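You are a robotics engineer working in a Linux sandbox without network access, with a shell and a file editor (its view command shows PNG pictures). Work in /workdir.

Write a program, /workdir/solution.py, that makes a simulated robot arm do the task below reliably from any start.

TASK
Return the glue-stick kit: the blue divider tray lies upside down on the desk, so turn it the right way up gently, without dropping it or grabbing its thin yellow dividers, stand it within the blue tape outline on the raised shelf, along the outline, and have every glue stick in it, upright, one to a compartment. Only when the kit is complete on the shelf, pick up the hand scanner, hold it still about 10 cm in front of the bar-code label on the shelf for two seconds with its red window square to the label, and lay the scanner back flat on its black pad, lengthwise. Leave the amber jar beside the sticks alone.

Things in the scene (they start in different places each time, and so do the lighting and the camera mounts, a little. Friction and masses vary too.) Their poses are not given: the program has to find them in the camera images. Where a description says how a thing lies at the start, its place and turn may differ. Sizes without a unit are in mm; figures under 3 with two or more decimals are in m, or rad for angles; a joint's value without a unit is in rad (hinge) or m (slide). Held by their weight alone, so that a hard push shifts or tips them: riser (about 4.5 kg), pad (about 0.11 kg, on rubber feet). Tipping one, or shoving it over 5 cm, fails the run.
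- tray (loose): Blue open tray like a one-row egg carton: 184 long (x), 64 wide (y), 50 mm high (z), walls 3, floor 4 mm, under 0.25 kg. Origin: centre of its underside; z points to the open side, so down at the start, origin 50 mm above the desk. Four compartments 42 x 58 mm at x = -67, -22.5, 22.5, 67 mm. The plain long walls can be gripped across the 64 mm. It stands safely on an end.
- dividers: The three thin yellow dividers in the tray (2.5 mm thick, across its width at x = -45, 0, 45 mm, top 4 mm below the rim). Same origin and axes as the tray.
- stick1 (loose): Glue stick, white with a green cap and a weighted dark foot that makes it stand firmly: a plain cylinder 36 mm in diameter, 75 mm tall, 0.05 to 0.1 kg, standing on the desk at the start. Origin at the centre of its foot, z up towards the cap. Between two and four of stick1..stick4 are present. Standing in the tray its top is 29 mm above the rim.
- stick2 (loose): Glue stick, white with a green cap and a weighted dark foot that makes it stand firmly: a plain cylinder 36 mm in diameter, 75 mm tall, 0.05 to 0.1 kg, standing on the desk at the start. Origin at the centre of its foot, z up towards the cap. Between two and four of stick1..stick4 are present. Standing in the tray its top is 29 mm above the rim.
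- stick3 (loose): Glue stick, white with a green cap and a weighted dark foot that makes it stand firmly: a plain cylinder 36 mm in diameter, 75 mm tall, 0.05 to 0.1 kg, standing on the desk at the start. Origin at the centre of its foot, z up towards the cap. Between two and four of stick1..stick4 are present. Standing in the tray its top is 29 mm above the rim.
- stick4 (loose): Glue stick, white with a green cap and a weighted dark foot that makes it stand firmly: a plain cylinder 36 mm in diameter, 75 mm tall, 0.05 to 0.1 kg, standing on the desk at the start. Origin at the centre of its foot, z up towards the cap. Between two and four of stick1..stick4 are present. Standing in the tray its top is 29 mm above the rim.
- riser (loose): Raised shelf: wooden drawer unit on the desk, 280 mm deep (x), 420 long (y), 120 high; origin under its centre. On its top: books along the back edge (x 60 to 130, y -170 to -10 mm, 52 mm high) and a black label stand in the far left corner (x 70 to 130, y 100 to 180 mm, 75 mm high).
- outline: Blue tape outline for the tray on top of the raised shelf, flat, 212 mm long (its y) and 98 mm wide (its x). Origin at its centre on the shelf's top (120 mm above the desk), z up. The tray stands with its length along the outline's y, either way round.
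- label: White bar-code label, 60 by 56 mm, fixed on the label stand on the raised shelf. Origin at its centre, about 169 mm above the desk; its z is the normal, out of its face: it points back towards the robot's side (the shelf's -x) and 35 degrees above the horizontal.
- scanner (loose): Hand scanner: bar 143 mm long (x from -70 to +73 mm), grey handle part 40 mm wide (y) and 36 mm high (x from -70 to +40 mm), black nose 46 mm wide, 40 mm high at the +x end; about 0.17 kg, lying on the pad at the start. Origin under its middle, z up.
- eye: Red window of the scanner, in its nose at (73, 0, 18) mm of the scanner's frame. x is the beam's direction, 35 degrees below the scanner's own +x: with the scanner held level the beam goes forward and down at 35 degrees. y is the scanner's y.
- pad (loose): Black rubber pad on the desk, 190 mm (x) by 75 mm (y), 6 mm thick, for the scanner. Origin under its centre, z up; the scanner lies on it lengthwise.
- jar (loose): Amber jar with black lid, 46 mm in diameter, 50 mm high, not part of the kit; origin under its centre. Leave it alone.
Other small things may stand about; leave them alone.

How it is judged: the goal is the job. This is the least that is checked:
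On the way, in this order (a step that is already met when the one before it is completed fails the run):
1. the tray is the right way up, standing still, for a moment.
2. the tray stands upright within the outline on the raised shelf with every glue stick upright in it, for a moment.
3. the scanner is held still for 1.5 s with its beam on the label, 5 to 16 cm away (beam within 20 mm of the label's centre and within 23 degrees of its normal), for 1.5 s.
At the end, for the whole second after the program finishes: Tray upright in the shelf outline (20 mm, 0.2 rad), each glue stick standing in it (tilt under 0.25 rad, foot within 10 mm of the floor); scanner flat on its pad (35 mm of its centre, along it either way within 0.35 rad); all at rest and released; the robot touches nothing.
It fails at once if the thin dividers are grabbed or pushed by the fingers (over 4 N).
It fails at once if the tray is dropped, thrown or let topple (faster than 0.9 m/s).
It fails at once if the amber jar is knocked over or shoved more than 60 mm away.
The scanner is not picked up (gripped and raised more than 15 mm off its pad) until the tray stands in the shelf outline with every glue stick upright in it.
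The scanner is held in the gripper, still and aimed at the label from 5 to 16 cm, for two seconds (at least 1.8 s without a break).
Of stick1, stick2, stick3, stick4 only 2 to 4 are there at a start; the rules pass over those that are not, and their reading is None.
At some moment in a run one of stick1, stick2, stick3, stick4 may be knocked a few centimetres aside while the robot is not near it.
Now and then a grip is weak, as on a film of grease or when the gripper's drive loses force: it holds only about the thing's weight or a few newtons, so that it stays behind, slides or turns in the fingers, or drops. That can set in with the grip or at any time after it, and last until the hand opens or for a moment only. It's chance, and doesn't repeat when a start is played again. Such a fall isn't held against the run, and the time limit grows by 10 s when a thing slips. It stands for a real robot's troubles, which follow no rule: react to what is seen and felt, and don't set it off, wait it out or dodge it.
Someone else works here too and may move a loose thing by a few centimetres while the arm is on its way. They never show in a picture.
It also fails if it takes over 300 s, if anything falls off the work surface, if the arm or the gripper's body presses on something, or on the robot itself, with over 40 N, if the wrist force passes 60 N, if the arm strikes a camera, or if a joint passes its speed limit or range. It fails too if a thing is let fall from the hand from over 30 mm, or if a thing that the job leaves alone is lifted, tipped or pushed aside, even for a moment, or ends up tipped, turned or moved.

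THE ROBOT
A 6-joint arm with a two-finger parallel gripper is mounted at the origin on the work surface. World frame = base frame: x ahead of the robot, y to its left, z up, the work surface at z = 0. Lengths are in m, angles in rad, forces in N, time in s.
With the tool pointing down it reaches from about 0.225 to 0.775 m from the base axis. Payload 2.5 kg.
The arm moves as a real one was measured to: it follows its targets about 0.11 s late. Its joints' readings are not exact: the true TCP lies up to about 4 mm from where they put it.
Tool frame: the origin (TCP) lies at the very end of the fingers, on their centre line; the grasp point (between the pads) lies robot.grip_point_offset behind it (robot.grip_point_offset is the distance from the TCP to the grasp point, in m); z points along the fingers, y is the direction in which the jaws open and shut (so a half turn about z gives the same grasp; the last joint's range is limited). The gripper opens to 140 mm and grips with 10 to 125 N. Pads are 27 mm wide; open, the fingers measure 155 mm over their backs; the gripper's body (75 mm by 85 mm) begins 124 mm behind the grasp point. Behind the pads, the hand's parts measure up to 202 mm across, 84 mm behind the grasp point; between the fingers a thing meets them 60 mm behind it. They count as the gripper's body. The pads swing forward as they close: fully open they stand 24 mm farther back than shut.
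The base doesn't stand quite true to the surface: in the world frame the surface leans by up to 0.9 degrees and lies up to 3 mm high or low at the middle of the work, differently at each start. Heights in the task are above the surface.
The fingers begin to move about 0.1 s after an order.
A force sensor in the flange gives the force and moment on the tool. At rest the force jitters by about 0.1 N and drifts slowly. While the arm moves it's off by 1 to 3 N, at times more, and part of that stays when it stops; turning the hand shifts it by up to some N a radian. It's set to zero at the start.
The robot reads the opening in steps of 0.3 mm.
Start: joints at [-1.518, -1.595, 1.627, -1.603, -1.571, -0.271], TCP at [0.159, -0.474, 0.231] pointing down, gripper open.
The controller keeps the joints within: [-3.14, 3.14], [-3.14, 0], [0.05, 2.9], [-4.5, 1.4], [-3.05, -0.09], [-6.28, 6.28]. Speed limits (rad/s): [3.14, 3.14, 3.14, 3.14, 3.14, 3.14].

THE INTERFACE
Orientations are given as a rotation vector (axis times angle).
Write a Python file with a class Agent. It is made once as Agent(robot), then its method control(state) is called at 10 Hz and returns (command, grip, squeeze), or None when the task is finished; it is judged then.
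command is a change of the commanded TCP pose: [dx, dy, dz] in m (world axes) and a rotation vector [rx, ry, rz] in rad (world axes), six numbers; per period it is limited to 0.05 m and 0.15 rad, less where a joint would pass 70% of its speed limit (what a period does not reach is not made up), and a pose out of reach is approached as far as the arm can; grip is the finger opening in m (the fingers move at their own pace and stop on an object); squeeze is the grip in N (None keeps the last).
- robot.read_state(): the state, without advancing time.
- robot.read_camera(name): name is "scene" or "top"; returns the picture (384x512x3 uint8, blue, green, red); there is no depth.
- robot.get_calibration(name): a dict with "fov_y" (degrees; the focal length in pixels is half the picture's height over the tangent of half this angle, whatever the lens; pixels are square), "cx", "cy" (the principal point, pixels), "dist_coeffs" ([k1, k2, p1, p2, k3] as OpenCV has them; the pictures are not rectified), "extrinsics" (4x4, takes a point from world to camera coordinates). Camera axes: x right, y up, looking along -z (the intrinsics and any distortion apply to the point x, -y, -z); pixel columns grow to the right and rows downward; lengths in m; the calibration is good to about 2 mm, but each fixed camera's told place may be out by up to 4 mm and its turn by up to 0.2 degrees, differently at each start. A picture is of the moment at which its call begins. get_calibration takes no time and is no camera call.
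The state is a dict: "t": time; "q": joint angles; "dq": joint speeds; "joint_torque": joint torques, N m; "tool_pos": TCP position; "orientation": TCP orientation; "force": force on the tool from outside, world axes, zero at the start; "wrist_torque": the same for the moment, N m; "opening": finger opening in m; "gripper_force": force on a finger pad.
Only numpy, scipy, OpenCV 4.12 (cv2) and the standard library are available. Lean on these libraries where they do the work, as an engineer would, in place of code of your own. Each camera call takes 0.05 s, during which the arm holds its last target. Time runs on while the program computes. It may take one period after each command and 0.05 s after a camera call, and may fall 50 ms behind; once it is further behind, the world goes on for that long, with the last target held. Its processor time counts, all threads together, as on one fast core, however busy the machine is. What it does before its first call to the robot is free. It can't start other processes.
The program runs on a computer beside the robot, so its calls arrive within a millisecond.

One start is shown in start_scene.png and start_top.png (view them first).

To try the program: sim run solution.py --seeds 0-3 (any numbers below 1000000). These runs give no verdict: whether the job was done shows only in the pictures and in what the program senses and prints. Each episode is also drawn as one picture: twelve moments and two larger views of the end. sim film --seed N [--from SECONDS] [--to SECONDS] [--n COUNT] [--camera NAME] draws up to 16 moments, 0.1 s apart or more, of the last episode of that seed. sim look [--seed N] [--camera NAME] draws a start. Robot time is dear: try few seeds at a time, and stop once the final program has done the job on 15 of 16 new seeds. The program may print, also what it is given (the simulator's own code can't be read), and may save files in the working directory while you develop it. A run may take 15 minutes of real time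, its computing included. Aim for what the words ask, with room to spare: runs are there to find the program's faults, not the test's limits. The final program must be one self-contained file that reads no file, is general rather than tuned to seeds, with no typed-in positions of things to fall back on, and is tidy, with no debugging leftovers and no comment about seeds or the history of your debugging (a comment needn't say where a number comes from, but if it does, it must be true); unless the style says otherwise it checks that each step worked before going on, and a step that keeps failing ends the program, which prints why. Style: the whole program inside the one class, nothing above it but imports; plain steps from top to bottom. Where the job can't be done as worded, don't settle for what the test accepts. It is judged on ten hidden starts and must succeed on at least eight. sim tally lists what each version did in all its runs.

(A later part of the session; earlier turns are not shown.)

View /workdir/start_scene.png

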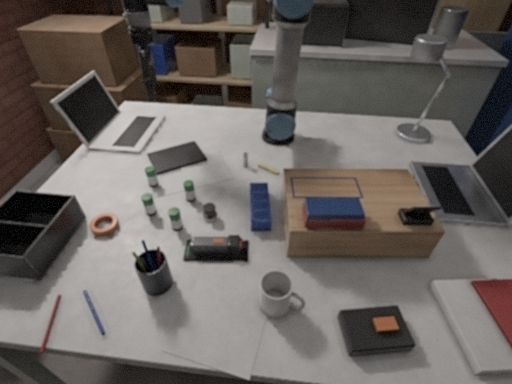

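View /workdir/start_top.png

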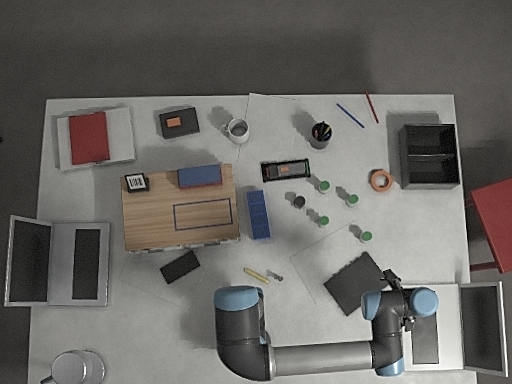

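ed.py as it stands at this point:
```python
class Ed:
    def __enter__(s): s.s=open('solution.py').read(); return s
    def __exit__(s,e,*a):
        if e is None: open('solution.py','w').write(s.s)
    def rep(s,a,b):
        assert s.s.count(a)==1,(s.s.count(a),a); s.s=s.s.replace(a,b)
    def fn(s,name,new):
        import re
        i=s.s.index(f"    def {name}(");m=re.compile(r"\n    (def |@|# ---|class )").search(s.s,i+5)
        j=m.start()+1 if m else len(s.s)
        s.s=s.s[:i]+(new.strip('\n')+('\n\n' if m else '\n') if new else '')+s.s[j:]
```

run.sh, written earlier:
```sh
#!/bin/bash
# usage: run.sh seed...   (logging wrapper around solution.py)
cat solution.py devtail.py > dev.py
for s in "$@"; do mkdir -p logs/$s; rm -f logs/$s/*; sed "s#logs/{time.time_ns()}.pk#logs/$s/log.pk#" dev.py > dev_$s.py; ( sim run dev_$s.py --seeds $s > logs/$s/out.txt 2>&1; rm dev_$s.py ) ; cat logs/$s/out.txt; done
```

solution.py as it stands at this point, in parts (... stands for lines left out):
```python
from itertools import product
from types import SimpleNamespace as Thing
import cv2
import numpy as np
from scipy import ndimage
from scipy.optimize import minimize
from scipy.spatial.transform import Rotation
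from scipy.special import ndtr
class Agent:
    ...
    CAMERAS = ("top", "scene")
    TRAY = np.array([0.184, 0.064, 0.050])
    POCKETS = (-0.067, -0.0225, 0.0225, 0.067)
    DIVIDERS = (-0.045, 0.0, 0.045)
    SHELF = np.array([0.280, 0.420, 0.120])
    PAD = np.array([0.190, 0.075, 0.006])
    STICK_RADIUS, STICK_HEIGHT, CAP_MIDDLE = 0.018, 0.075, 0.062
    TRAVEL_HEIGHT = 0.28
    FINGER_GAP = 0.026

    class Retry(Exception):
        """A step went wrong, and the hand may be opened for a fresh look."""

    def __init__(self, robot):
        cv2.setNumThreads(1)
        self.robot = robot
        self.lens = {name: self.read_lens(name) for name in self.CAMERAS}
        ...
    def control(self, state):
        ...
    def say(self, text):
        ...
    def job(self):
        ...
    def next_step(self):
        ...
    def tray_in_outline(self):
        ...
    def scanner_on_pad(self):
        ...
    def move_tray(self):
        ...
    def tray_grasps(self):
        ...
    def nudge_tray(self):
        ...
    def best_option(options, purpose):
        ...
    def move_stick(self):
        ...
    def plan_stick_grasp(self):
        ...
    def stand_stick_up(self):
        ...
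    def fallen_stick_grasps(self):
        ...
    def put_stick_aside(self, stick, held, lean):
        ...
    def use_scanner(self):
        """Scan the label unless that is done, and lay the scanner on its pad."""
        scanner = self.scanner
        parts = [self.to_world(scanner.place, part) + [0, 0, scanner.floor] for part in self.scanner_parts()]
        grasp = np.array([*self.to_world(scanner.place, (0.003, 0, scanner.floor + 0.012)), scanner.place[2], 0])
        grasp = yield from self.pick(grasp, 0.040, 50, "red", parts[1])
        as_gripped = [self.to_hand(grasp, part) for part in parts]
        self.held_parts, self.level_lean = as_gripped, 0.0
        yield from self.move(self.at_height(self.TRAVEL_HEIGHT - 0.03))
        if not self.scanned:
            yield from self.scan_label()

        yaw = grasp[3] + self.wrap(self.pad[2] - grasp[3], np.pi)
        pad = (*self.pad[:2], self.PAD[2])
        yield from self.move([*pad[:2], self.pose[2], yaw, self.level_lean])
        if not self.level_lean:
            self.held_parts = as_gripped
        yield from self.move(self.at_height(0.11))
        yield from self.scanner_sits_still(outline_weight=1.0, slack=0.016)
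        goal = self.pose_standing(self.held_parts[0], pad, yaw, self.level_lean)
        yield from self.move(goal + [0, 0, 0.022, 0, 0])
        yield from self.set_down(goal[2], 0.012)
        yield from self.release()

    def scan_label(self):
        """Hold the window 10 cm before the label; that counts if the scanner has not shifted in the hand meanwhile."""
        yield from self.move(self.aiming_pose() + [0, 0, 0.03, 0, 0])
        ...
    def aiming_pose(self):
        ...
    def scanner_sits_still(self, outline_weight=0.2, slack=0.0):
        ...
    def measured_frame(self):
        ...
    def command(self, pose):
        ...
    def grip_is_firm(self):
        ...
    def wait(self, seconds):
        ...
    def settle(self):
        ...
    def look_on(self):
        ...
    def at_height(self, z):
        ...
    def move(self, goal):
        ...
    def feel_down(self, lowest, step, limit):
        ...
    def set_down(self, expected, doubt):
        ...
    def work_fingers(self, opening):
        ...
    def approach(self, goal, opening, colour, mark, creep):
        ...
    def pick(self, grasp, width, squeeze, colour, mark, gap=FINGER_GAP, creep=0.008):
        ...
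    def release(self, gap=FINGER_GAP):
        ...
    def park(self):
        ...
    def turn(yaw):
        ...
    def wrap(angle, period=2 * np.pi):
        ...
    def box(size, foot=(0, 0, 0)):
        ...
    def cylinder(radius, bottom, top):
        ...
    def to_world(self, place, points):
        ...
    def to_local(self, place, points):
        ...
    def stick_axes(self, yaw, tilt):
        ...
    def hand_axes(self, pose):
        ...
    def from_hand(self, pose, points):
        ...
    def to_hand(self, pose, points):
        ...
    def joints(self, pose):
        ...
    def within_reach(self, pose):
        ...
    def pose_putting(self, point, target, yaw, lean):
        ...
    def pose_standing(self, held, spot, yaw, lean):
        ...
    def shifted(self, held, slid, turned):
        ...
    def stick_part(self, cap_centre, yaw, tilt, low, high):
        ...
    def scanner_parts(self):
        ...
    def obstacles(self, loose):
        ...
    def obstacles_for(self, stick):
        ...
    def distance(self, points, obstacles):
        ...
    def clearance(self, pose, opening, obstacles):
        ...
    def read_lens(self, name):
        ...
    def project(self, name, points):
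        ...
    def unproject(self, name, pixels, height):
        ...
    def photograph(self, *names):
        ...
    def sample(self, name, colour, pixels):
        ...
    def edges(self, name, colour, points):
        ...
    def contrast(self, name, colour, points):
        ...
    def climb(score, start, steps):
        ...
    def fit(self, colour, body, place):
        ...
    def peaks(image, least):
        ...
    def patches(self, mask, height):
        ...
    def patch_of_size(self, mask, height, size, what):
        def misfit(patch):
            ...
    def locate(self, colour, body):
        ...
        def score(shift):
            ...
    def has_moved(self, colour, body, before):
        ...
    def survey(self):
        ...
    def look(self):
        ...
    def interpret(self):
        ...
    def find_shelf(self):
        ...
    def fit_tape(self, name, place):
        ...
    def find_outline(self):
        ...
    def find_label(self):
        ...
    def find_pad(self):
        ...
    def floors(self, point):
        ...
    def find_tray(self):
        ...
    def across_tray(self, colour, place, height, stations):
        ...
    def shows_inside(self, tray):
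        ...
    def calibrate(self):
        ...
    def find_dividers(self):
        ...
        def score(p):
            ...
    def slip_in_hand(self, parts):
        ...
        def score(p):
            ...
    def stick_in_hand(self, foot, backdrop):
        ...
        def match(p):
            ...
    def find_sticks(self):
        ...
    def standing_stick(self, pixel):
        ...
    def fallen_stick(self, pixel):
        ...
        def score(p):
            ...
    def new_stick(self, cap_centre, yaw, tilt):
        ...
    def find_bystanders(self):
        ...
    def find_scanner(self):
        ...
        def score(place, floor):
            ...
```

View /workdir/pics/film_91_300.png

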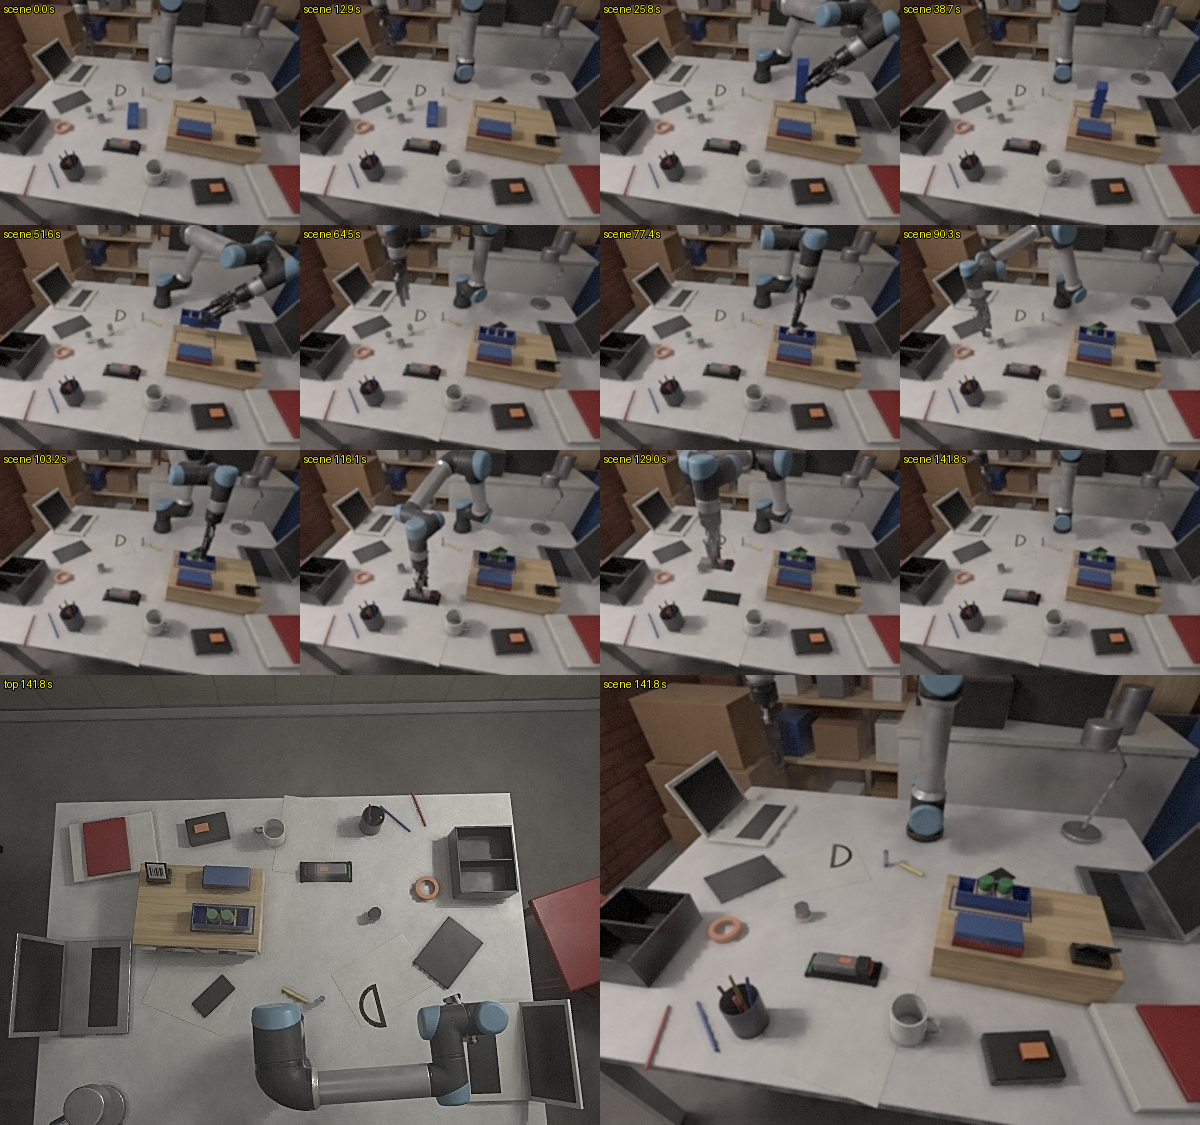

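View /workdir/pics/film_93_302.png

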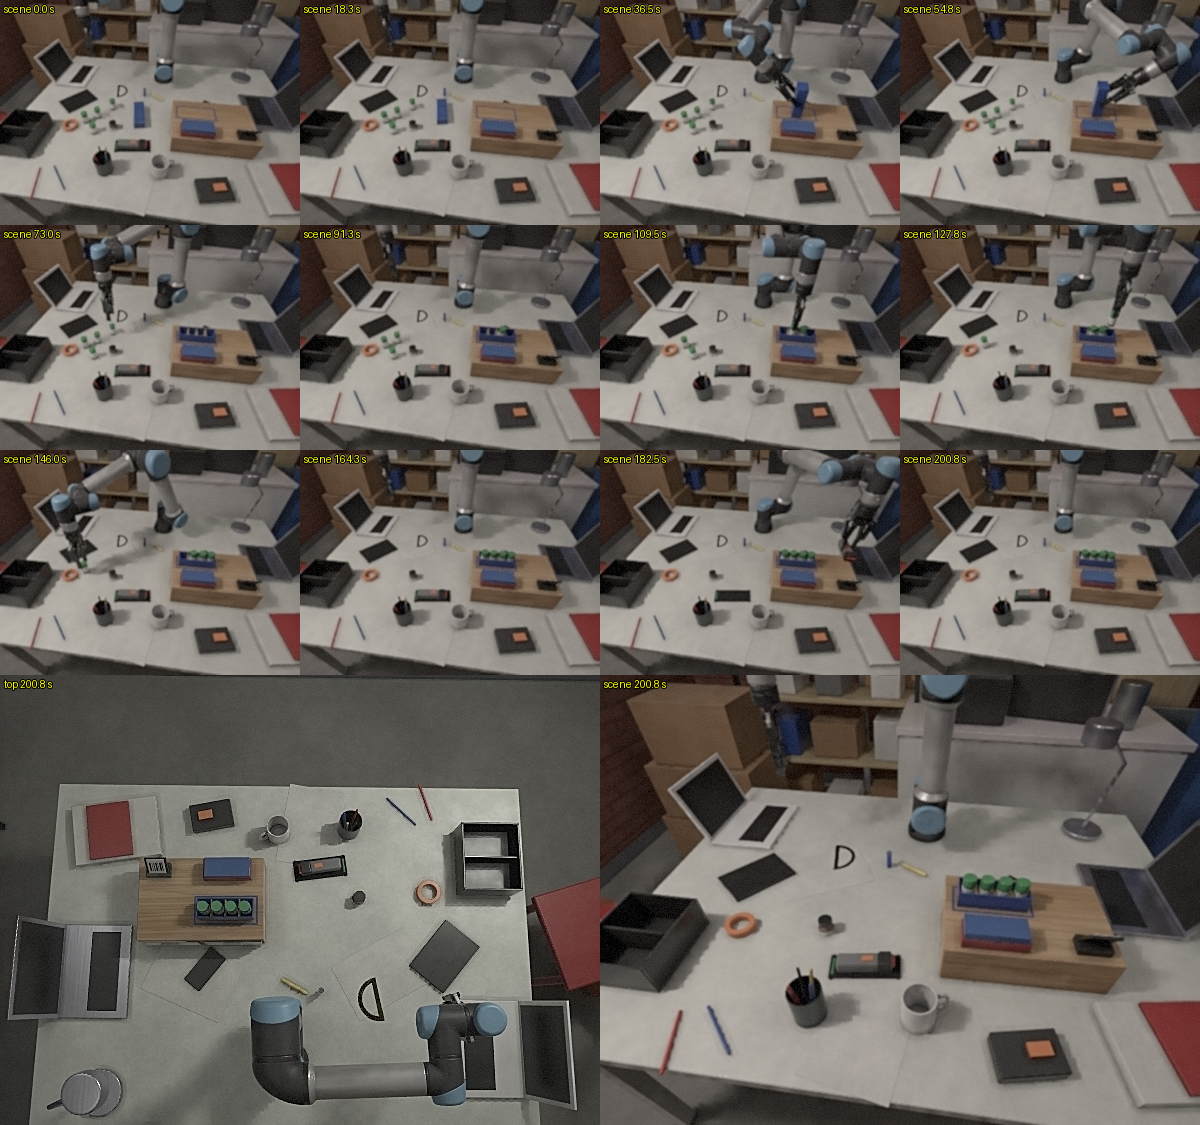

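```bash
cd /workdir && batch(){ for s in "$@"; do sim run solution.py --seeds $s > final/$s.txt 2>&1 & done; wait; }; batch 304 305 306 307; tail -n 40 final/30[4-7].txt
```

```text
==> final/304.txt <==
seed 304: ran (153.42 s, 10.57 s of it while the program computed)
  peaks (forces smoothed over 0.04 s; joint_speed as a share of its limit): {'wrist_N': 13.07, 'joint_speed': 0.54}
  printed:
      0.0 s  move_tray
     23.6 s  move_tray
     38.6 s  the tray has shifted in the hand
     40.2 s  the tray has shifted in the hand
     48.3 s  move_stick
     71.6 s  move_stick
     94.6 s  move_stick
    118.0 s  use_scanner
    149.8 s  done: 3 sticks in the tray, label scanned, scanner on its pad
seed 304 drawn, picture: /workdir/pics/film_98_304.png
1 run

==> final/305.txt <==
seed 305: ran (141.24 s, 11.74 s of it while the program computed)
  peaks (forces smoothed over 0.04 s; joint_speed as a share of its limit): {'wrist_N': 11.44, 'joint_speed': 0.52}; upsets: ['tray was moved 32 mm at 4.8 s', 'stick2 knocked at 19.4 s']
  printed:
      0.0 s  move_tray
      6.8 s  it has been moved
     10.3 s  move_tray
     33.1 s  move_tray
     59.0 s  move_stick
     82.1 s  move_stick
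    105.7 s  use_scanner
    137.6 s  done: 2 sticks in the tray, label scanned, scanner on its pad
seed 305 drawn, picture: /workdir/pics/film_96_305.png
1 run

==> final/306.txt <==
seed 306: ran (134.57 s, 9.97 s of it while the program computed)
  peaks (forces smoothed over 0.04 s; joint_speed as a share of its limit): {'wrist_N': 12.18, 'joint_speed': 0.54}; upsets: ['tray was moved 31 mm at 3.6 s']
  printed:
      0.0 s  move_tray
      5.6 s  it has been moved
      8.8 s  move_tray
     30.4 s  move_tray
     53.8 s  move_stick
     77.0 s  move_stick
     99.5 s  use_scanner
    131.3 s  done: 2 sticks in the tray, label scanned, scanner on its pad
seed 306 drawn, picture: /workdir/pics/film_97_306.png
1 run

==> final/307.txt <==
seed 307: ran (178.05 s, 11.0 s of it while the program computed)
  peaks (forces smoothed over 0.04 s; joint_speed as a share of its limit): {'wrist_N': 14.6, 'joint_speed': 0.52}
  printed:
      0.0 s  move_tray
     24.5 s  move_tray
     50.3 s  move_stick
     73.4 s  move_stick
     96.0 s  move_stick
    104.0 s  the grip is weak: setting down and gripping again
    120.6 s  move_stick
    142.9 s  use_scanner
    159.3 s  the scanner has turned in the hand
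    167.5 s  the scanner has turned in the hand
    174.8 s  done: 4 sticks in the tray, label scanned, scanner on its pad
seed 307 drawn, picture: /workdir/pics/film_95_307.png
1 run
```

```bash
cd /workdir && sim film --seed 307 --from 154 --to 175 --n 16 --camera scene; sim film --seed 304 --from 33 --to 47 --n 16 --camera scene
```

```text
picture: /workdir/pics/part_2_307.png
picture: /workdir/pics/part_3_304.png
```

View /workdir/pics/part_2_307.png

View /workdir/pics/part_3_304.png

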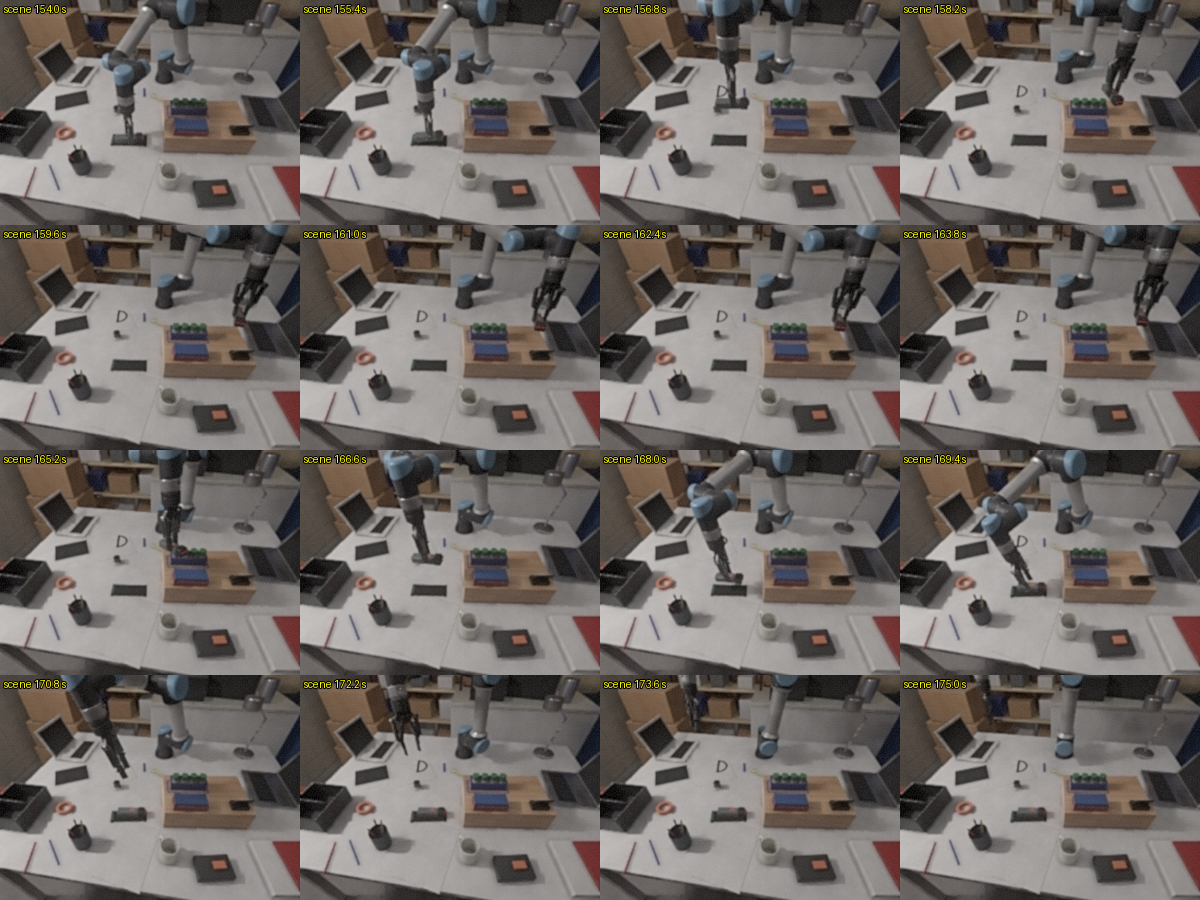

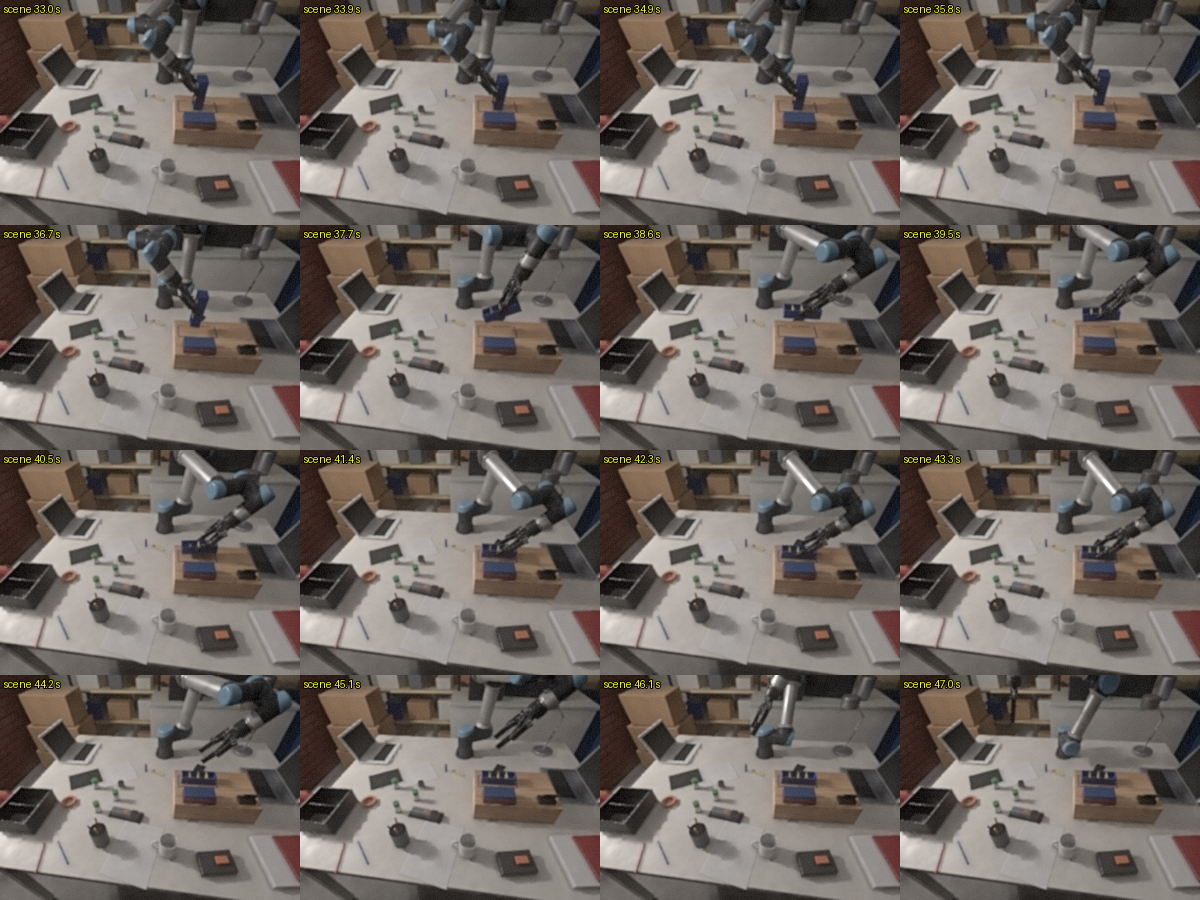

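```bash
cd /workdir && sim film --seed 307 --from 160.5 --to 163 --n 2 --camera scene;  sim film --seed 307 --from 160.5 --to 163 --n 2 --camera top; sim film --seed 307 --from 166 --to 169.6 --n 4 --camera scene; sim tally solution.py | tail -30
```

```text
picture: /workdir/pics/part_4_307.png
picture: /workdir/pics/part_5_307.png
picture: /workdir/pics/part_6_307.png
versions 1-10: 32 runs
version 11, dev_3.py: 1 runs, on seeds 3; peak wrist force 17 N, highest fall 39 mm, largest shift of a thing to be left alone 0 mm
version 12, dev_2.py: 1 runs, on seeds 2; peak wrist force 8 N, highest fall 166 mm, largest shift of a thing to be left alone 0 mm
version 13, probe.py: 48 runs, on seeds 100-147; peak wrist force 0 N, highest fall 0 mm, largest shift of a thing to be left alone 0 mm
version 14, dev_121.py: 1 runs, on seeds 121; peak wrist force 1 N, highest fall 0 mm, largest shift of a thing to be left alone 0 mm
version 15, dev_200.py: 1 runs, on seeds 200; peak wrist force 13 N, highest fall 0 mm, largest shift of a thing to be left alone 0 mm
version 16, dev_201.py: 1 runs, on seeds 201; peak wrist force 10 N, highest fall 0 mm, largest shift of a thing to be left alone 0 mm
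version 17, dev_3.py: 1 runs, on seeds 3; peak wrist force 13 N, highest fall 39 mm, largest shift of a thing to be left alone 0 mm
version 18, dev_204.py: 1 runs, on seeds 204; peak wrist force 11 N, highest fall 0 mm, largest shift of a thing to be left alone 0 mm
version 19, dev_203.py: 1 runs, on seeds 203; peak wrist force 12 N, highest fall 0 mm, largest shift of a thing to be left alone 0 mm
version 20, dev_121.py: 1 runs, on seeds 121; peak wrist force 11 N, highest fall 0 mm, largest shift of a thing to be left alone 1 mm
version 21, dev_202.py: 1 runs, on seeds 202; peak wrist force 12 N, highest fall 0 mm, largest shift of a thing to be left alone 0 mm
version 22, solution.py as it stands: 8 runs, on seeds 300-307; peak wrist force 15 N, highest fall 5 mm, largest shift of a thing to be left alone 0 mm
```

View /workdir/pics/part_4_307.png

View /workdir/pics/part_6_307.png

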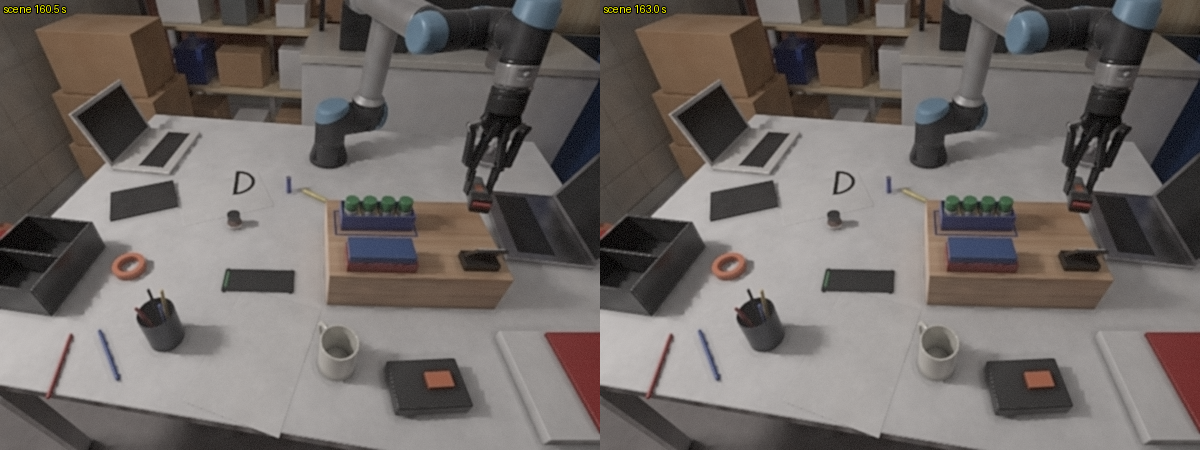

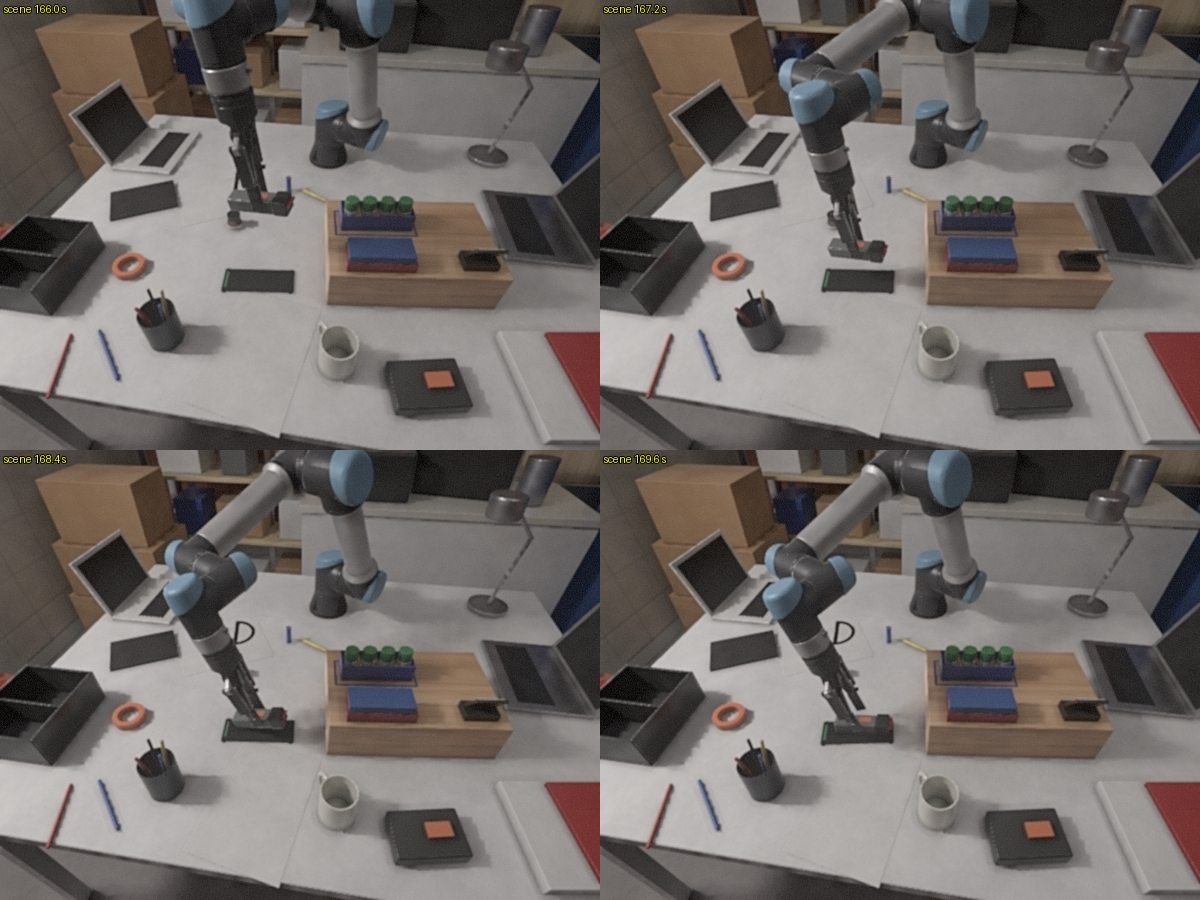

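```bash
cd /workdir && cat > e2.py <<'EOF'
from ed import Ed
with Ed() as e:
    e.rep("""        yield from self.set_down(goal[2], 0.012)
        yield from self.release()
""","""        yield from self.set_down(goal[2], 0.012)
        yield from self.release()
        if not already_scanned and self.level_lean and self.state["t"] < self.TIME_LIMIT - 60:
            self.say("the turn has left the aim in doubt: scanning again with a fresh grip")
            self.scanned = False
""")
    e.rep("""        if not self.scanned:
            yield from self.scan_label()
""","""        already_scanned = self.scanned
        if not already_scanned:
            yield from self.scan_label()
""")
    e.rep("    FINGER_GAP = 0.026\n","    FINGER_GAP = 0.026\n    TIME_LIMIT = 300\n")
EOF
python3 e2.py; sed -n 286,318p solution.py; batch(){ for s in "$@"; do sim run solution.py --seeds $s > final/$s.txt 2>&1 & done; wait; }; batch 310 311 312 313; tail -n 40 final/31[0-3].txt
```

```text

    # --------------------------------------------------------- the scanner

    def use_scanner(self):
        """Scan the label unless that is done, and lay the scanner on its pad."""
        scanner = self.scanner
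        parts = [self.to_world(scanner.place, part) + [0, 0, scanner.floor] for part in self.scanner_parts()]
        grasp = np.array([*self.to_world(scanner.place, (0.003, 0, scanner.floor + 0.012)), scanner.place[2], 0])
        grasp = yield from self.pick(grasp, 0.040, 50, "red", parts[1])
        as_gripped = [self.to_hand(grasp, part) for part in parts]
        self.held_parts, self.level_lean = as_gripped, 0.0
        yield from self.move(self.at_height(self.TRAVEL_HEIGHT - 0.03))
        already_scanned = self.scanned
        if not already_scanned:
            yield from self.scan_label()

        yaw = grasp[3] + self.wrap(self.pad[2] - grasp[3], np.pi)
        pad = (*self.pad[:2], self.PAD[2])
        yield from self.move([*pad[:2], self.pose[2], yaw, self.level_lean])
        if not self.level_lean:
            self.held_parts = as_gripped
        yield from self.move(self.at_height(0.11))
        yield from self.scanner_sits_still(outline_weight=1.0, slack=0.016)
        goal = self.pose_standing(self.held_parts[0], pad, yaw, self.level_lean)
        yield from self.move(goal + [0, 0, 0.022, 0, 0])
        yield from self.set_down(goal[2], 0.012)
        yield from self.release()
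        if not already_scanned and self.level_lean and self.state["t"] < self.TIME_LIMIT - 60:
            self.say("the turn has left the aim in doubt: scanning again with a fresh grip")
            self.scanned = False

    def scan_label(self):
        """Hold the window 10 cm before the label; that counts if the scanner has not shifted in the hand meanwhile."""
==> final/310.txt <==
seed 310: ran (156.67 s, 10.42 s of it while the program computed)
  peaks (forces smoothed over 0.04 s; joint_speed as a share of its limit): {'wrist_N': 10.51, 'joint_speed': 0.51}
  printed:
      0.0 s  move_tray
     24.9 s  move_tray
     52.1 s  move_stick
     75.4 s  move_stick
     97.9 s  move_stick
    121.0 s  use_scanner
    153.1 s  done: 3 sticks in the tray, label scanned, scanner on its pad
seed 310 drawn, picture: /workdir/pics/film_101_310.png
1 run

==> final/311.txt <==
seed 311: ran (156.58 s, 11.03 s of it while the program computed)
  peaks (forces smoothed over 0.04 s; joint_speed as a share of its limit): {'wrist_N': 13.85, 'joint_speed': 0.53}; upsets: ['stick2 knocked at 37.4 s']
  printed:
      0.0 s  move_tray
     25.2 s  move_tray
     51.2 s  move_stick
     74.9 s  move_stick
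     97.7 s  move_stick
    120.9 s  use_scanner
    152.9 s  done: 3 sticks in the tray, label scanned, scanner on its pad
seed 311 drawn, picture: /workdir/pics/film_100_311.png
1 run

==> final/312.txt <==
seed 312: ran (139.38 s, 10.28 s of it while the program computed)
  peaks (forces smoothed over 0.04 s; joint_speed as a share of its limit): {'wrist_N': 15.67, 'joint_speed': 0.52}; upsets: ['tray was moved 31 mm at 4.6 s', 'stick1 knocked at 22.1 s']
  printed:
      0.0 s  move_tray
      5.6 s  it has been moved
      9.0 s  move_tray
     32.7 s  move_tray
     57.4 s  move_stick
     81.3 s  move_stick
    103.9 s  use_scanner
    135.9 s  done: 2 sticks in the tray, label scanned, scanner on its pad
seed 312 drawn, picture: /workdir/pics/film_102_312.png
1 run

==> final/313.txt <==
seed 313: ran (163.52 s, 11.12 s of it while the program computed)
  peaks (forces smoothed over 0.04 s; joint_speed as a share of its limit): {'wrist_N': 12.48, 'joint_speed': 0.51}; upsets: ['tray was moved 16 mm at 4.3 s', 'stick4 knocked at 56.4 s']
  printed:
      0.0 s  move_tray
      6.4 s  it has been moved
     10.3 s  move_tray
     34.2 s  move_tray
     51.6 s  the tray has shifted in the hand
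     60.3 s  move_stick
     83.0 s  move_stick
    105.6 s  move_stick
    127.7 s  use_scanner
    160.0 s  done: 3 sticks in the tray, label scanned, scanner on its pad
seed 313 drawn, picture: /workdir/pics/film_99_313.png
1 run
```

```bash
cd /workdir && batch(){ for s in "$@"; do sim run solution.py --seeds $s > final/$s.txt 2>&1 & done; wait; }; batch 314 315 316 317; tail -n 40 final/31[4-7].txt
```

```text
==> final/314.txt <==
seed 314: ran (164.42 s, 12.62 s of it while the program computed)
  peaks (forces smoothed over 0.04 s; joint_speed as a share of its limit): {'wrist_N': 16.67, 'joint_speed': 0.54}; upsets: ['tray was moved 18 mm at 4.6 s', 'stick2 knocked at 38.8 s']
  printed:
      0.0 s  move_tray
      6.2 s  it has been moved
      9.4 s  move_tray
     33.1 s  move_tray
     58.1 s  move_stick
     81.7 s  move_stick
    104.5 s  move_stick
    128.1 s  use_scanner
    160.7 s  done: 3 sticks in the tray, label scanned, scanner on its pad
seed 314 drawn, picture: /workdir/pics/film_103_314.png
1 run

==> final/315.txt <==
seed 315: ran (182.48 s, 11.43 s of it while the program computed)
  peaks (forces smoothed over 0.04 s; joint_speed as a share of its limit): {'wrist_N': 11.61, 'joint_speed': 0.54}; upsets: ['stick3 knocked at 75.1 s']
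  printed:
      0.0 s  move_tray
     26.2 s  move_tray
     52.3 s  move_stick
     60.9 s  the grip is weak: setting down and gripping again
     77.2 s  move_stick
     85.3 s  the grip is weak: setting down and gripping again
    101.5 s  move_stick
    124.3 s  move_stick
    146.7 s  use_scanner
    179.2 s  done: 4 sticks in the tray, label scanned, scanner on its pad
seed 315 drawn, picture: /workdir/pics/film_106_315.png
1 run

==> final/316.txt <==
seed 316: ran (166.07 s, 11.47 s of it while the program computed)
  peaks (forces smoothed over 0.04 s; joint_speed as a share of its limit): {'wrist_N': 12.28, 'joint_speed': 0.53}; upsets: ['tray was moved 19 mm at 6.9 s', 'stick2 knocked at 18.8 s']
  printed:
      0.0 s  move_tray
      8.0 s  it has been moved
     13.0 s  move_tray
     37.3 s  move_tray
     61.5 s  move_stick
     84.3 s  move_stick
    107.3 s  move_stick
    129.5 s  use_scanner
    162.6 s  done: 3 sticks in the tray, label scanned, scanner on its pad
seed 316 drawn, picture: /workdir/pics/film_104_316.png
1 run

==> final/317.txt <==
seed 317: ran (161.95 s, 10.05 s of it while the program computed)
  peaks (forces smoothed over 0.04 s; joint_speed as a share of its limit): {'wrist_N': 25.02, 'joint_speed': 0.53}; upsets: ['tray was moved 32 mm at 3.4 s']
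  printed:
      0.0 s  move_tray
      7.4 s  the fingers met something on the way down
     10.7 s  move_tray
     34.2 s  move_tray
     58.9 s  move_stick
     81.9 s  move_stick
    104.5 s  move_stick
    127.6 s  use_scanner
    158.7 s  done: 3 sticks in the tray, label scanned, scanner on its pad
seed 317 drawn, picture: /workdir/pics/film_105_317.png
1 run
```

```bash
cd /workdir && batch(){ for s in "$@"; do sim run solution.py --seeds $s > final/$s.txt 2>&1 & done; wait; }; batch 318 319 320 321; tail -n 40 final/31[89].txt final/32[01].txt; sim film --seed 317 --from 2 --to 9.5 --n 9 --camera scene
```

```text
==> final/318.txt <==
seed 318: ran (131.58 s, 8.93 s of it while the program computed)
  peaks (forces smoothed over 0.04 s; joint_speed as a share of its limit): {'wrist_N': 11.05, 'joint_speed': 0.53}; upsets: ['stick3 knocked at 39.6 s']
  printed:
      0.0 s  move_tray
     25.8 s  move_tray
     50.3 s  move_stick
     73.5 s  move_stick
     96.0 s  use_scanner
    128.3 s  done: 2 sticks in the tray, label scanned, scanner on its pad
seed 318 drawn, picture: /workdir/pics/film_107_318.png
1 run

==> final/319.txt <==
seed 319: ran (72.13 s, 8.28 s of it while the program computed)
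  peaks (forces smoothed over 0.04 s; joint_speed as a share of its limit): {'wrist_N': 1.54, 'joint_speed': 0.31}; upsets: ['tray was moved 15 mm at 4.8 s', 'stick1 knocked at 25.2 s']
  printed:
      0.0 s  move_tray
      6.1 s  it has been moved
      9.4 s  move_tray
     13.6 s  it has been moved
     17.0 s  move_tray
     21.2 s  it has been moved
     24.5 s  move_tray
     28.8 s  it has been moved
     32.1 s  move_tray
     36.3 s  it has been moved
     39.7 s  move_tray
     43.9 s  it has been moved
     47.3 s  move_tray
     51.4 s  it has been moved
     54.8 s  move_tray
     59.0 s  it has been moved
     62.3 s  move_tray
     66.5 s  it has been moved
     69.9 s  stopping: move_tray keeps failing
seed 319 drawn, picture: /workdir/pics/film_110_319.png
1 run

==> final/320.txt <==
seed 320: ran (184.36 s, 12.71 s of it while the program computed)
  peaks (forces smoothed over 0.04 s; joint_speed as a share of its limit): {'wrist_N': 11.81, 'joint_speed': 0.53}; upsets: ['stick4 knocked at 51.7 s']
  printed:
      0.0 s  move_tray
     26.0 s  move_tray
     52.0 s  move_stick
     75.6 s  move_stick
     98.0 s  move_stick
    121.0 s  move_stick
    147.7 s  use_scanner
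    180.5 s  done: 4 sticks in the tray, label scanned, scanner on its pad
seed 320 drawn, picture: /workdir/pics/film_108_320.png
1 run

==> final/321.txt <==
seed 321: ran (173.52 s, 10.07 s of it while the program computed)
  peaks (forces smoothed over 0.04 s; joint_speed as a share of its limit): {'wrist_N': 10.23, 'joint_speed': 0.52}; upsets: ['stick1 knocked at 28.3 s']
  printed:
      0.0 s  move_tray
     24.0 s  move_tray
     48.1 s  move_stick
     71.2 s  move_stick
     93.4 s  move_stick
    116.6 s  move_stick
    138.9 s  use_scanner
    170.4 s  done: 4 sticks in the tray, label scanned, scanner on its pad
seed 321 drawn, picture: /workdir/pics/film_109_321.png
1 run
picture: /workdir/pics/part_7_317.png
```

```bash
cd /workdir && sim film --seed 319 --from 17 --to 21.1 --n 2 --camera scene; sim film --seed 319 --from 17 --to 21.1 --n 2 --camera top; cat run.sh devtail.py; cat t1.py
```

View /workdir/pics/part_7_317.png

```text
picture: /workdir/pics/part_8_319.png
picture: /workdir/pics/part_9_319.png
#!/bin/bash
# usage: run.sh seed...   (logging wrapper around solution.py)
cat solution.py devtail.py > dev.py
for s in "$@"; do mkdir -p logs/$s; rm -f logs/$s/*; sed "s#logs/{time.time_ns()}.pk#logs/$s/log.pk#" dev.py > dev_$s.py; [ -f drops/$s ] && echo "Agent.DROPS=$(cat drops/$s)" >> dev_$s.py; ( sim run dev_$s.py --seeds $s > logs/$s/out.txt 2>&1; rm dev_$s.py ) & done; wait; for s in "$@"; do cat logs/$s/out.txt; done


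import pickle, os, time, traceback, sys
Base = Agent
class Agent(Base):
    def __init__(s, robot):
        s.L=[];s.P=[];s.raw={}
        class W:
            grip_point_offset=robot.grip_point_offset
            get_calibration=staticmethod(robot.get_calibration)
            read_state=staticmethod(robot.read_state)
            @staticmethod
            def read_camera(n):
                im=robot.read_camera(n);s.raw.setdefault(n,[]).append(im);return im
        s.fn=f'logs/{time.time_ns()}.pk'
        s.cal={n+'_cal':robot.get_calibration(n) for n in Base.CAMERAS}
        Base.__init__(s, W)
    def photograph(s,*n):
        s.raw={};Base.photograph(s,*n)
        s.P.append(dict(t=s.state['t'],who=sys._getframe(1).f_code.co_name+":"+sys._getframe(2).f_code.co_name,pose=s.pose.copy(),state=s.state,**s.raw,**s.cal,
           know={k:getattr(s,k,None) for k in ('shelf','outline','label','pad','tray','sticks','stick_count','open_side','tray_fix','bystanders','held_parts','spare_spots')},centres={n:s.lens[n].centre.copy() for n in s.lens}))
        s.dump()
    def dump(s):
        s.k=getattr(s,'k',0)+1
        with open(s.fn+f'.{s.k//20:03d}','ab') as f: pickle.dump((s.L,s.P),f)
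        s.L=[];s.P=[]
    def look(s):
        Base.look(s)
        np.set_printoptions(precision=3,suppress=True,linewidth=200)
        t=s.tray
        print(f"  look {s.state['t']:.0f} tray h{t.size[2]} fl{t.floor} {t.place} off{(s.to_local(s.shelf,(*t.place[:2],0))-s.outline)[:2]} y{getattr(t,'yellow',9):.2f} s{t.score:.2f}",' '.join(f"[{k.pocket if k.standing else ("FALLEN",round(k.place[2],2),round(k.tilt,2))} {k.floor:.2f} {k.place[:2] if k.pocket is None else (s.to_local(t.place,k.place)[:2]-[s.POCKETS[k.pocket],0])} {k.score:.2f}]" for k in s.sticks))
    def control(s,state):
        try: r=Base.control(s,state)
        except Exception: traceback.print_exc(file=sys.stdout); r=None
        s.L.append(dict(state,cmd=s.pose.copy(),grip=s.opening,held=s.held_width))
        if r is None or len(s.L)>20: s.dump()
        return r
    def command(s,pose):
        yield from Base.command(s,pose)
        w=bool(s.held_width) and s.state['gripper_force']<0.6*s.squeeze
        if w!=getattr(s,'_w',False) and s.held_width: print(f"   FORCE {s.state['t']:.1f} {s.state['gripper_force']:.1f} z={s.pose[2]:.3f}")
        s._w=w
    DROPS = {}
    def pick(s,grasp,width,*a,**k):
        g=yield from Base.pick(s,grasp,width,*a,**k)
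        name=sys._getframe(1).f_code.co_name
        q=s.DROPS.get(name)
        d=q.pop(0) if q else None
        s.drop_at=None if d is None else s.state['t']+d
        return g
    _c=control
    def control(s,state):
        r=Agent._c(s,state)
        d=getattr(s,'drop_at',None)
        if r is not None and d and s.held_width and d<=state['t']<d+0.35:
            if state['t']<d+0.1: print('  TEST DROP',round(state['t'],1),state['tool_pos'].round(3))
            return r[0],s.held_width+0.005,r[2]
        return r
from util import *
import time
from solution import Agent
class R:
    def __init__(s,d): s.d=d;s.i=0;s.grip_point_offset=.0188
    def get_calibration(s,n): return s.d[n+'_cal']
    def read_state(s): return s.d['state']
    def read_camera(s,n): s.i+=1; return s.d[n][s.i%len(s.d[n])]
np.set_printoptions(precision=3,suppress=True,linewidth=200)
def draw(a,name,im,f=3):
    im=cv2.resize(im,None,fx=f,fy=f,interpolation=cv2.INTER_CUBIC)
    def hull(P,c): cv2.polylines(im,[cv2.convexHull(((a.project(name,P)+.5)*f-.5).round().astype('i4'))],True,c,1)
    for t in a.obstacles(a.sticks)+[a.tray]:
        hull(a.to_world(t.place,a.cylinder(t.size[0]/2,t.floor,t.floor+t.size[2]) if getattr(t,'round',0) else a.box(t.size,(0,0,t.floor))),(0,255,255))
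    hull(a.to_world(a.pad,a.box(a.PAD)),(255,0,255))
    try:
        s=a.find_scanner();hull(a.to_world(s.place,a.box((.143,.04,0),(.0015,0,.042))),(0,0,255))
    except RuntimeError: pass
    return im
if __name__=='__main__':
  o=[]
  for k,d in enumerate(load()):
    a=Agent(R(d));t=time.time();a.survey();t=time.time()-t;s=a.find_scanner()
    g=a.plan_tray_grasp()
    print(k,round(t,2),a.tray.size,round(a.tray.yellow,3),len(a.sticks),len(a.bystanders),a.dbg,'sc',a.to_local(a.pad,[*s.place[:2],0])[:2],round(s.place[2],2),round(s.score,2),'g',g[3:],a.to_local(a.tray.place,a.from_hand(g,[0,0,-.0188]))[0].round(3),round(a.clearance(g,.064,a.obstacles(a.sticks)),3))
    o.append(draw(a,'top',d['top'][0],2)[220:580,200:820])
  for k in (0,1): cv2.imwrite(f'/tmp/s{k}.png',np.vstack([np.hstack(o[i:i+3]) for i in range(k*12,k*12+12,3)]))
def at(p):
    a=Agent(R(p));a.__dict__.update(p['know']);a.pose=p['pose']
    for n in a.lens:a.lens[n].centre=p['centres'][n].copy()
    a.photograph(*[n for n in a.CAMERAS if n in p]);return a
```

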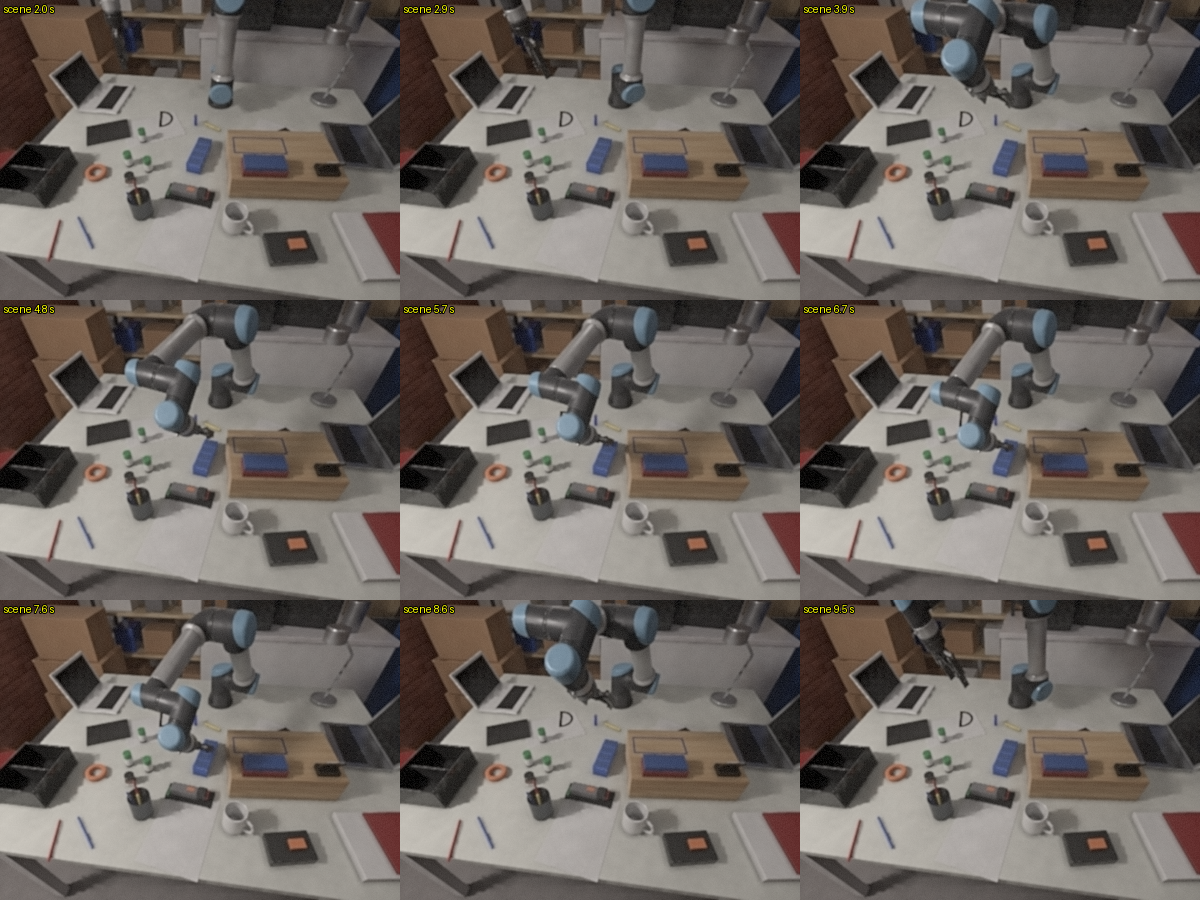

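View /workdir/pics/part_8_319.png

```bash
cd /workdir && cat util.py; ls logs; du -sh logs
```

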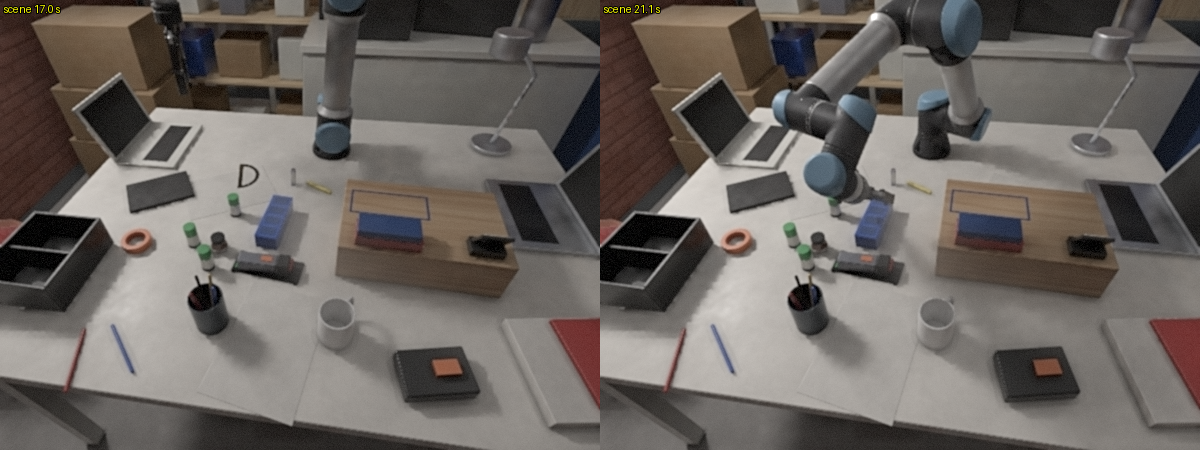

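```text
import pickle,glob,cv2,numpy as np
def load(p='data/*.pk'): return [pickle.load(open(f,'rb')) for f in sorted(glob.glob(p))]
def proj(c,P):
    E=np.array(c['extrinsics']);p=P@E[:3,:3].T+E[:3,3]
    x=p[...,0]/-p[...,2];y=p[...,1]/p[...,2];k=1+c['dist_coeffs'][0]*(x*x+y*y);f=192/np.tan(np.radians(c['fov_y'])/2)
    return np.stack([c['cx']+f*k*x,c['cy']+f*k*y],-1)
def rect(im,c,z,x0,x1,y0,y1,s):
    X,Y=np.meshgrid(np.arange(x1,x0,-s),np.arange(y1,y0,-s),indexing='ij')
    uv=proj(c,np.stack([X,Y,X*0+z],-1)).astype('f4')
    return cv2.remap(im,uv,None,cv2.INTER_CUBIC)
def log(seed,fn=None):
    import sys,types
    L=[];P=[]
    for fn in sorted(glob.glob(f'logs/{seed}/log.pk*')):
      with open(fn,'rb') as f:
        while 1:
            try: a,b=pickle.load(f);L+=a;P+=b
            except (EOFError,pickle.UnpicklingError): break
    return L,P
def trace(L,t0,t1):
    np.set_printoptions(precision=4,suppress=True,linewidth=200)
    for l in L:
        if t0<=l['t']<=t1: print(f"{l['t']:.2f}",l['cmd'].round(4),((l['tool_pos']-l['cmd'][:3])*1000).round(1),l['force'].round(1),l['wrist_torque'].round(2),round(l['opening']*1000,1),round(l['gripper_force'],1))

def crop(p,n,c,hw=(50,36),f=6):
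    u,v=proj(p[n+'_cal'],np.array(c,float)).astype(int)
    im=np.mean(p[n],0).astype('u1')
    im=cv2.resize(cv2.getRectSubPix(im,(2*hw[0],2*hw[1]),(float(u),float(v))),None,fx=f,fy=f,interpolation=cv2.INTER_CUBIC)
    im=cv2.convertScaleAbs(im,alpha=1.4);cv2.putText(im,f"{p['t']:.0f} {p['who']}",(5,20),0,.6,(0,255,255),1);return im
def grid(ims,n,fn='/tmp/a.png'):
    ims=ims+[ims[0]*0]*(-len(ims)%n);cv2.imwrite(fn,np.vstack([np.hstack(ims[i:i+n]) for i in range(0,len(ims),n)]))
0
10
121
2
200
201
202
203
204
3
9
774M	logs
```

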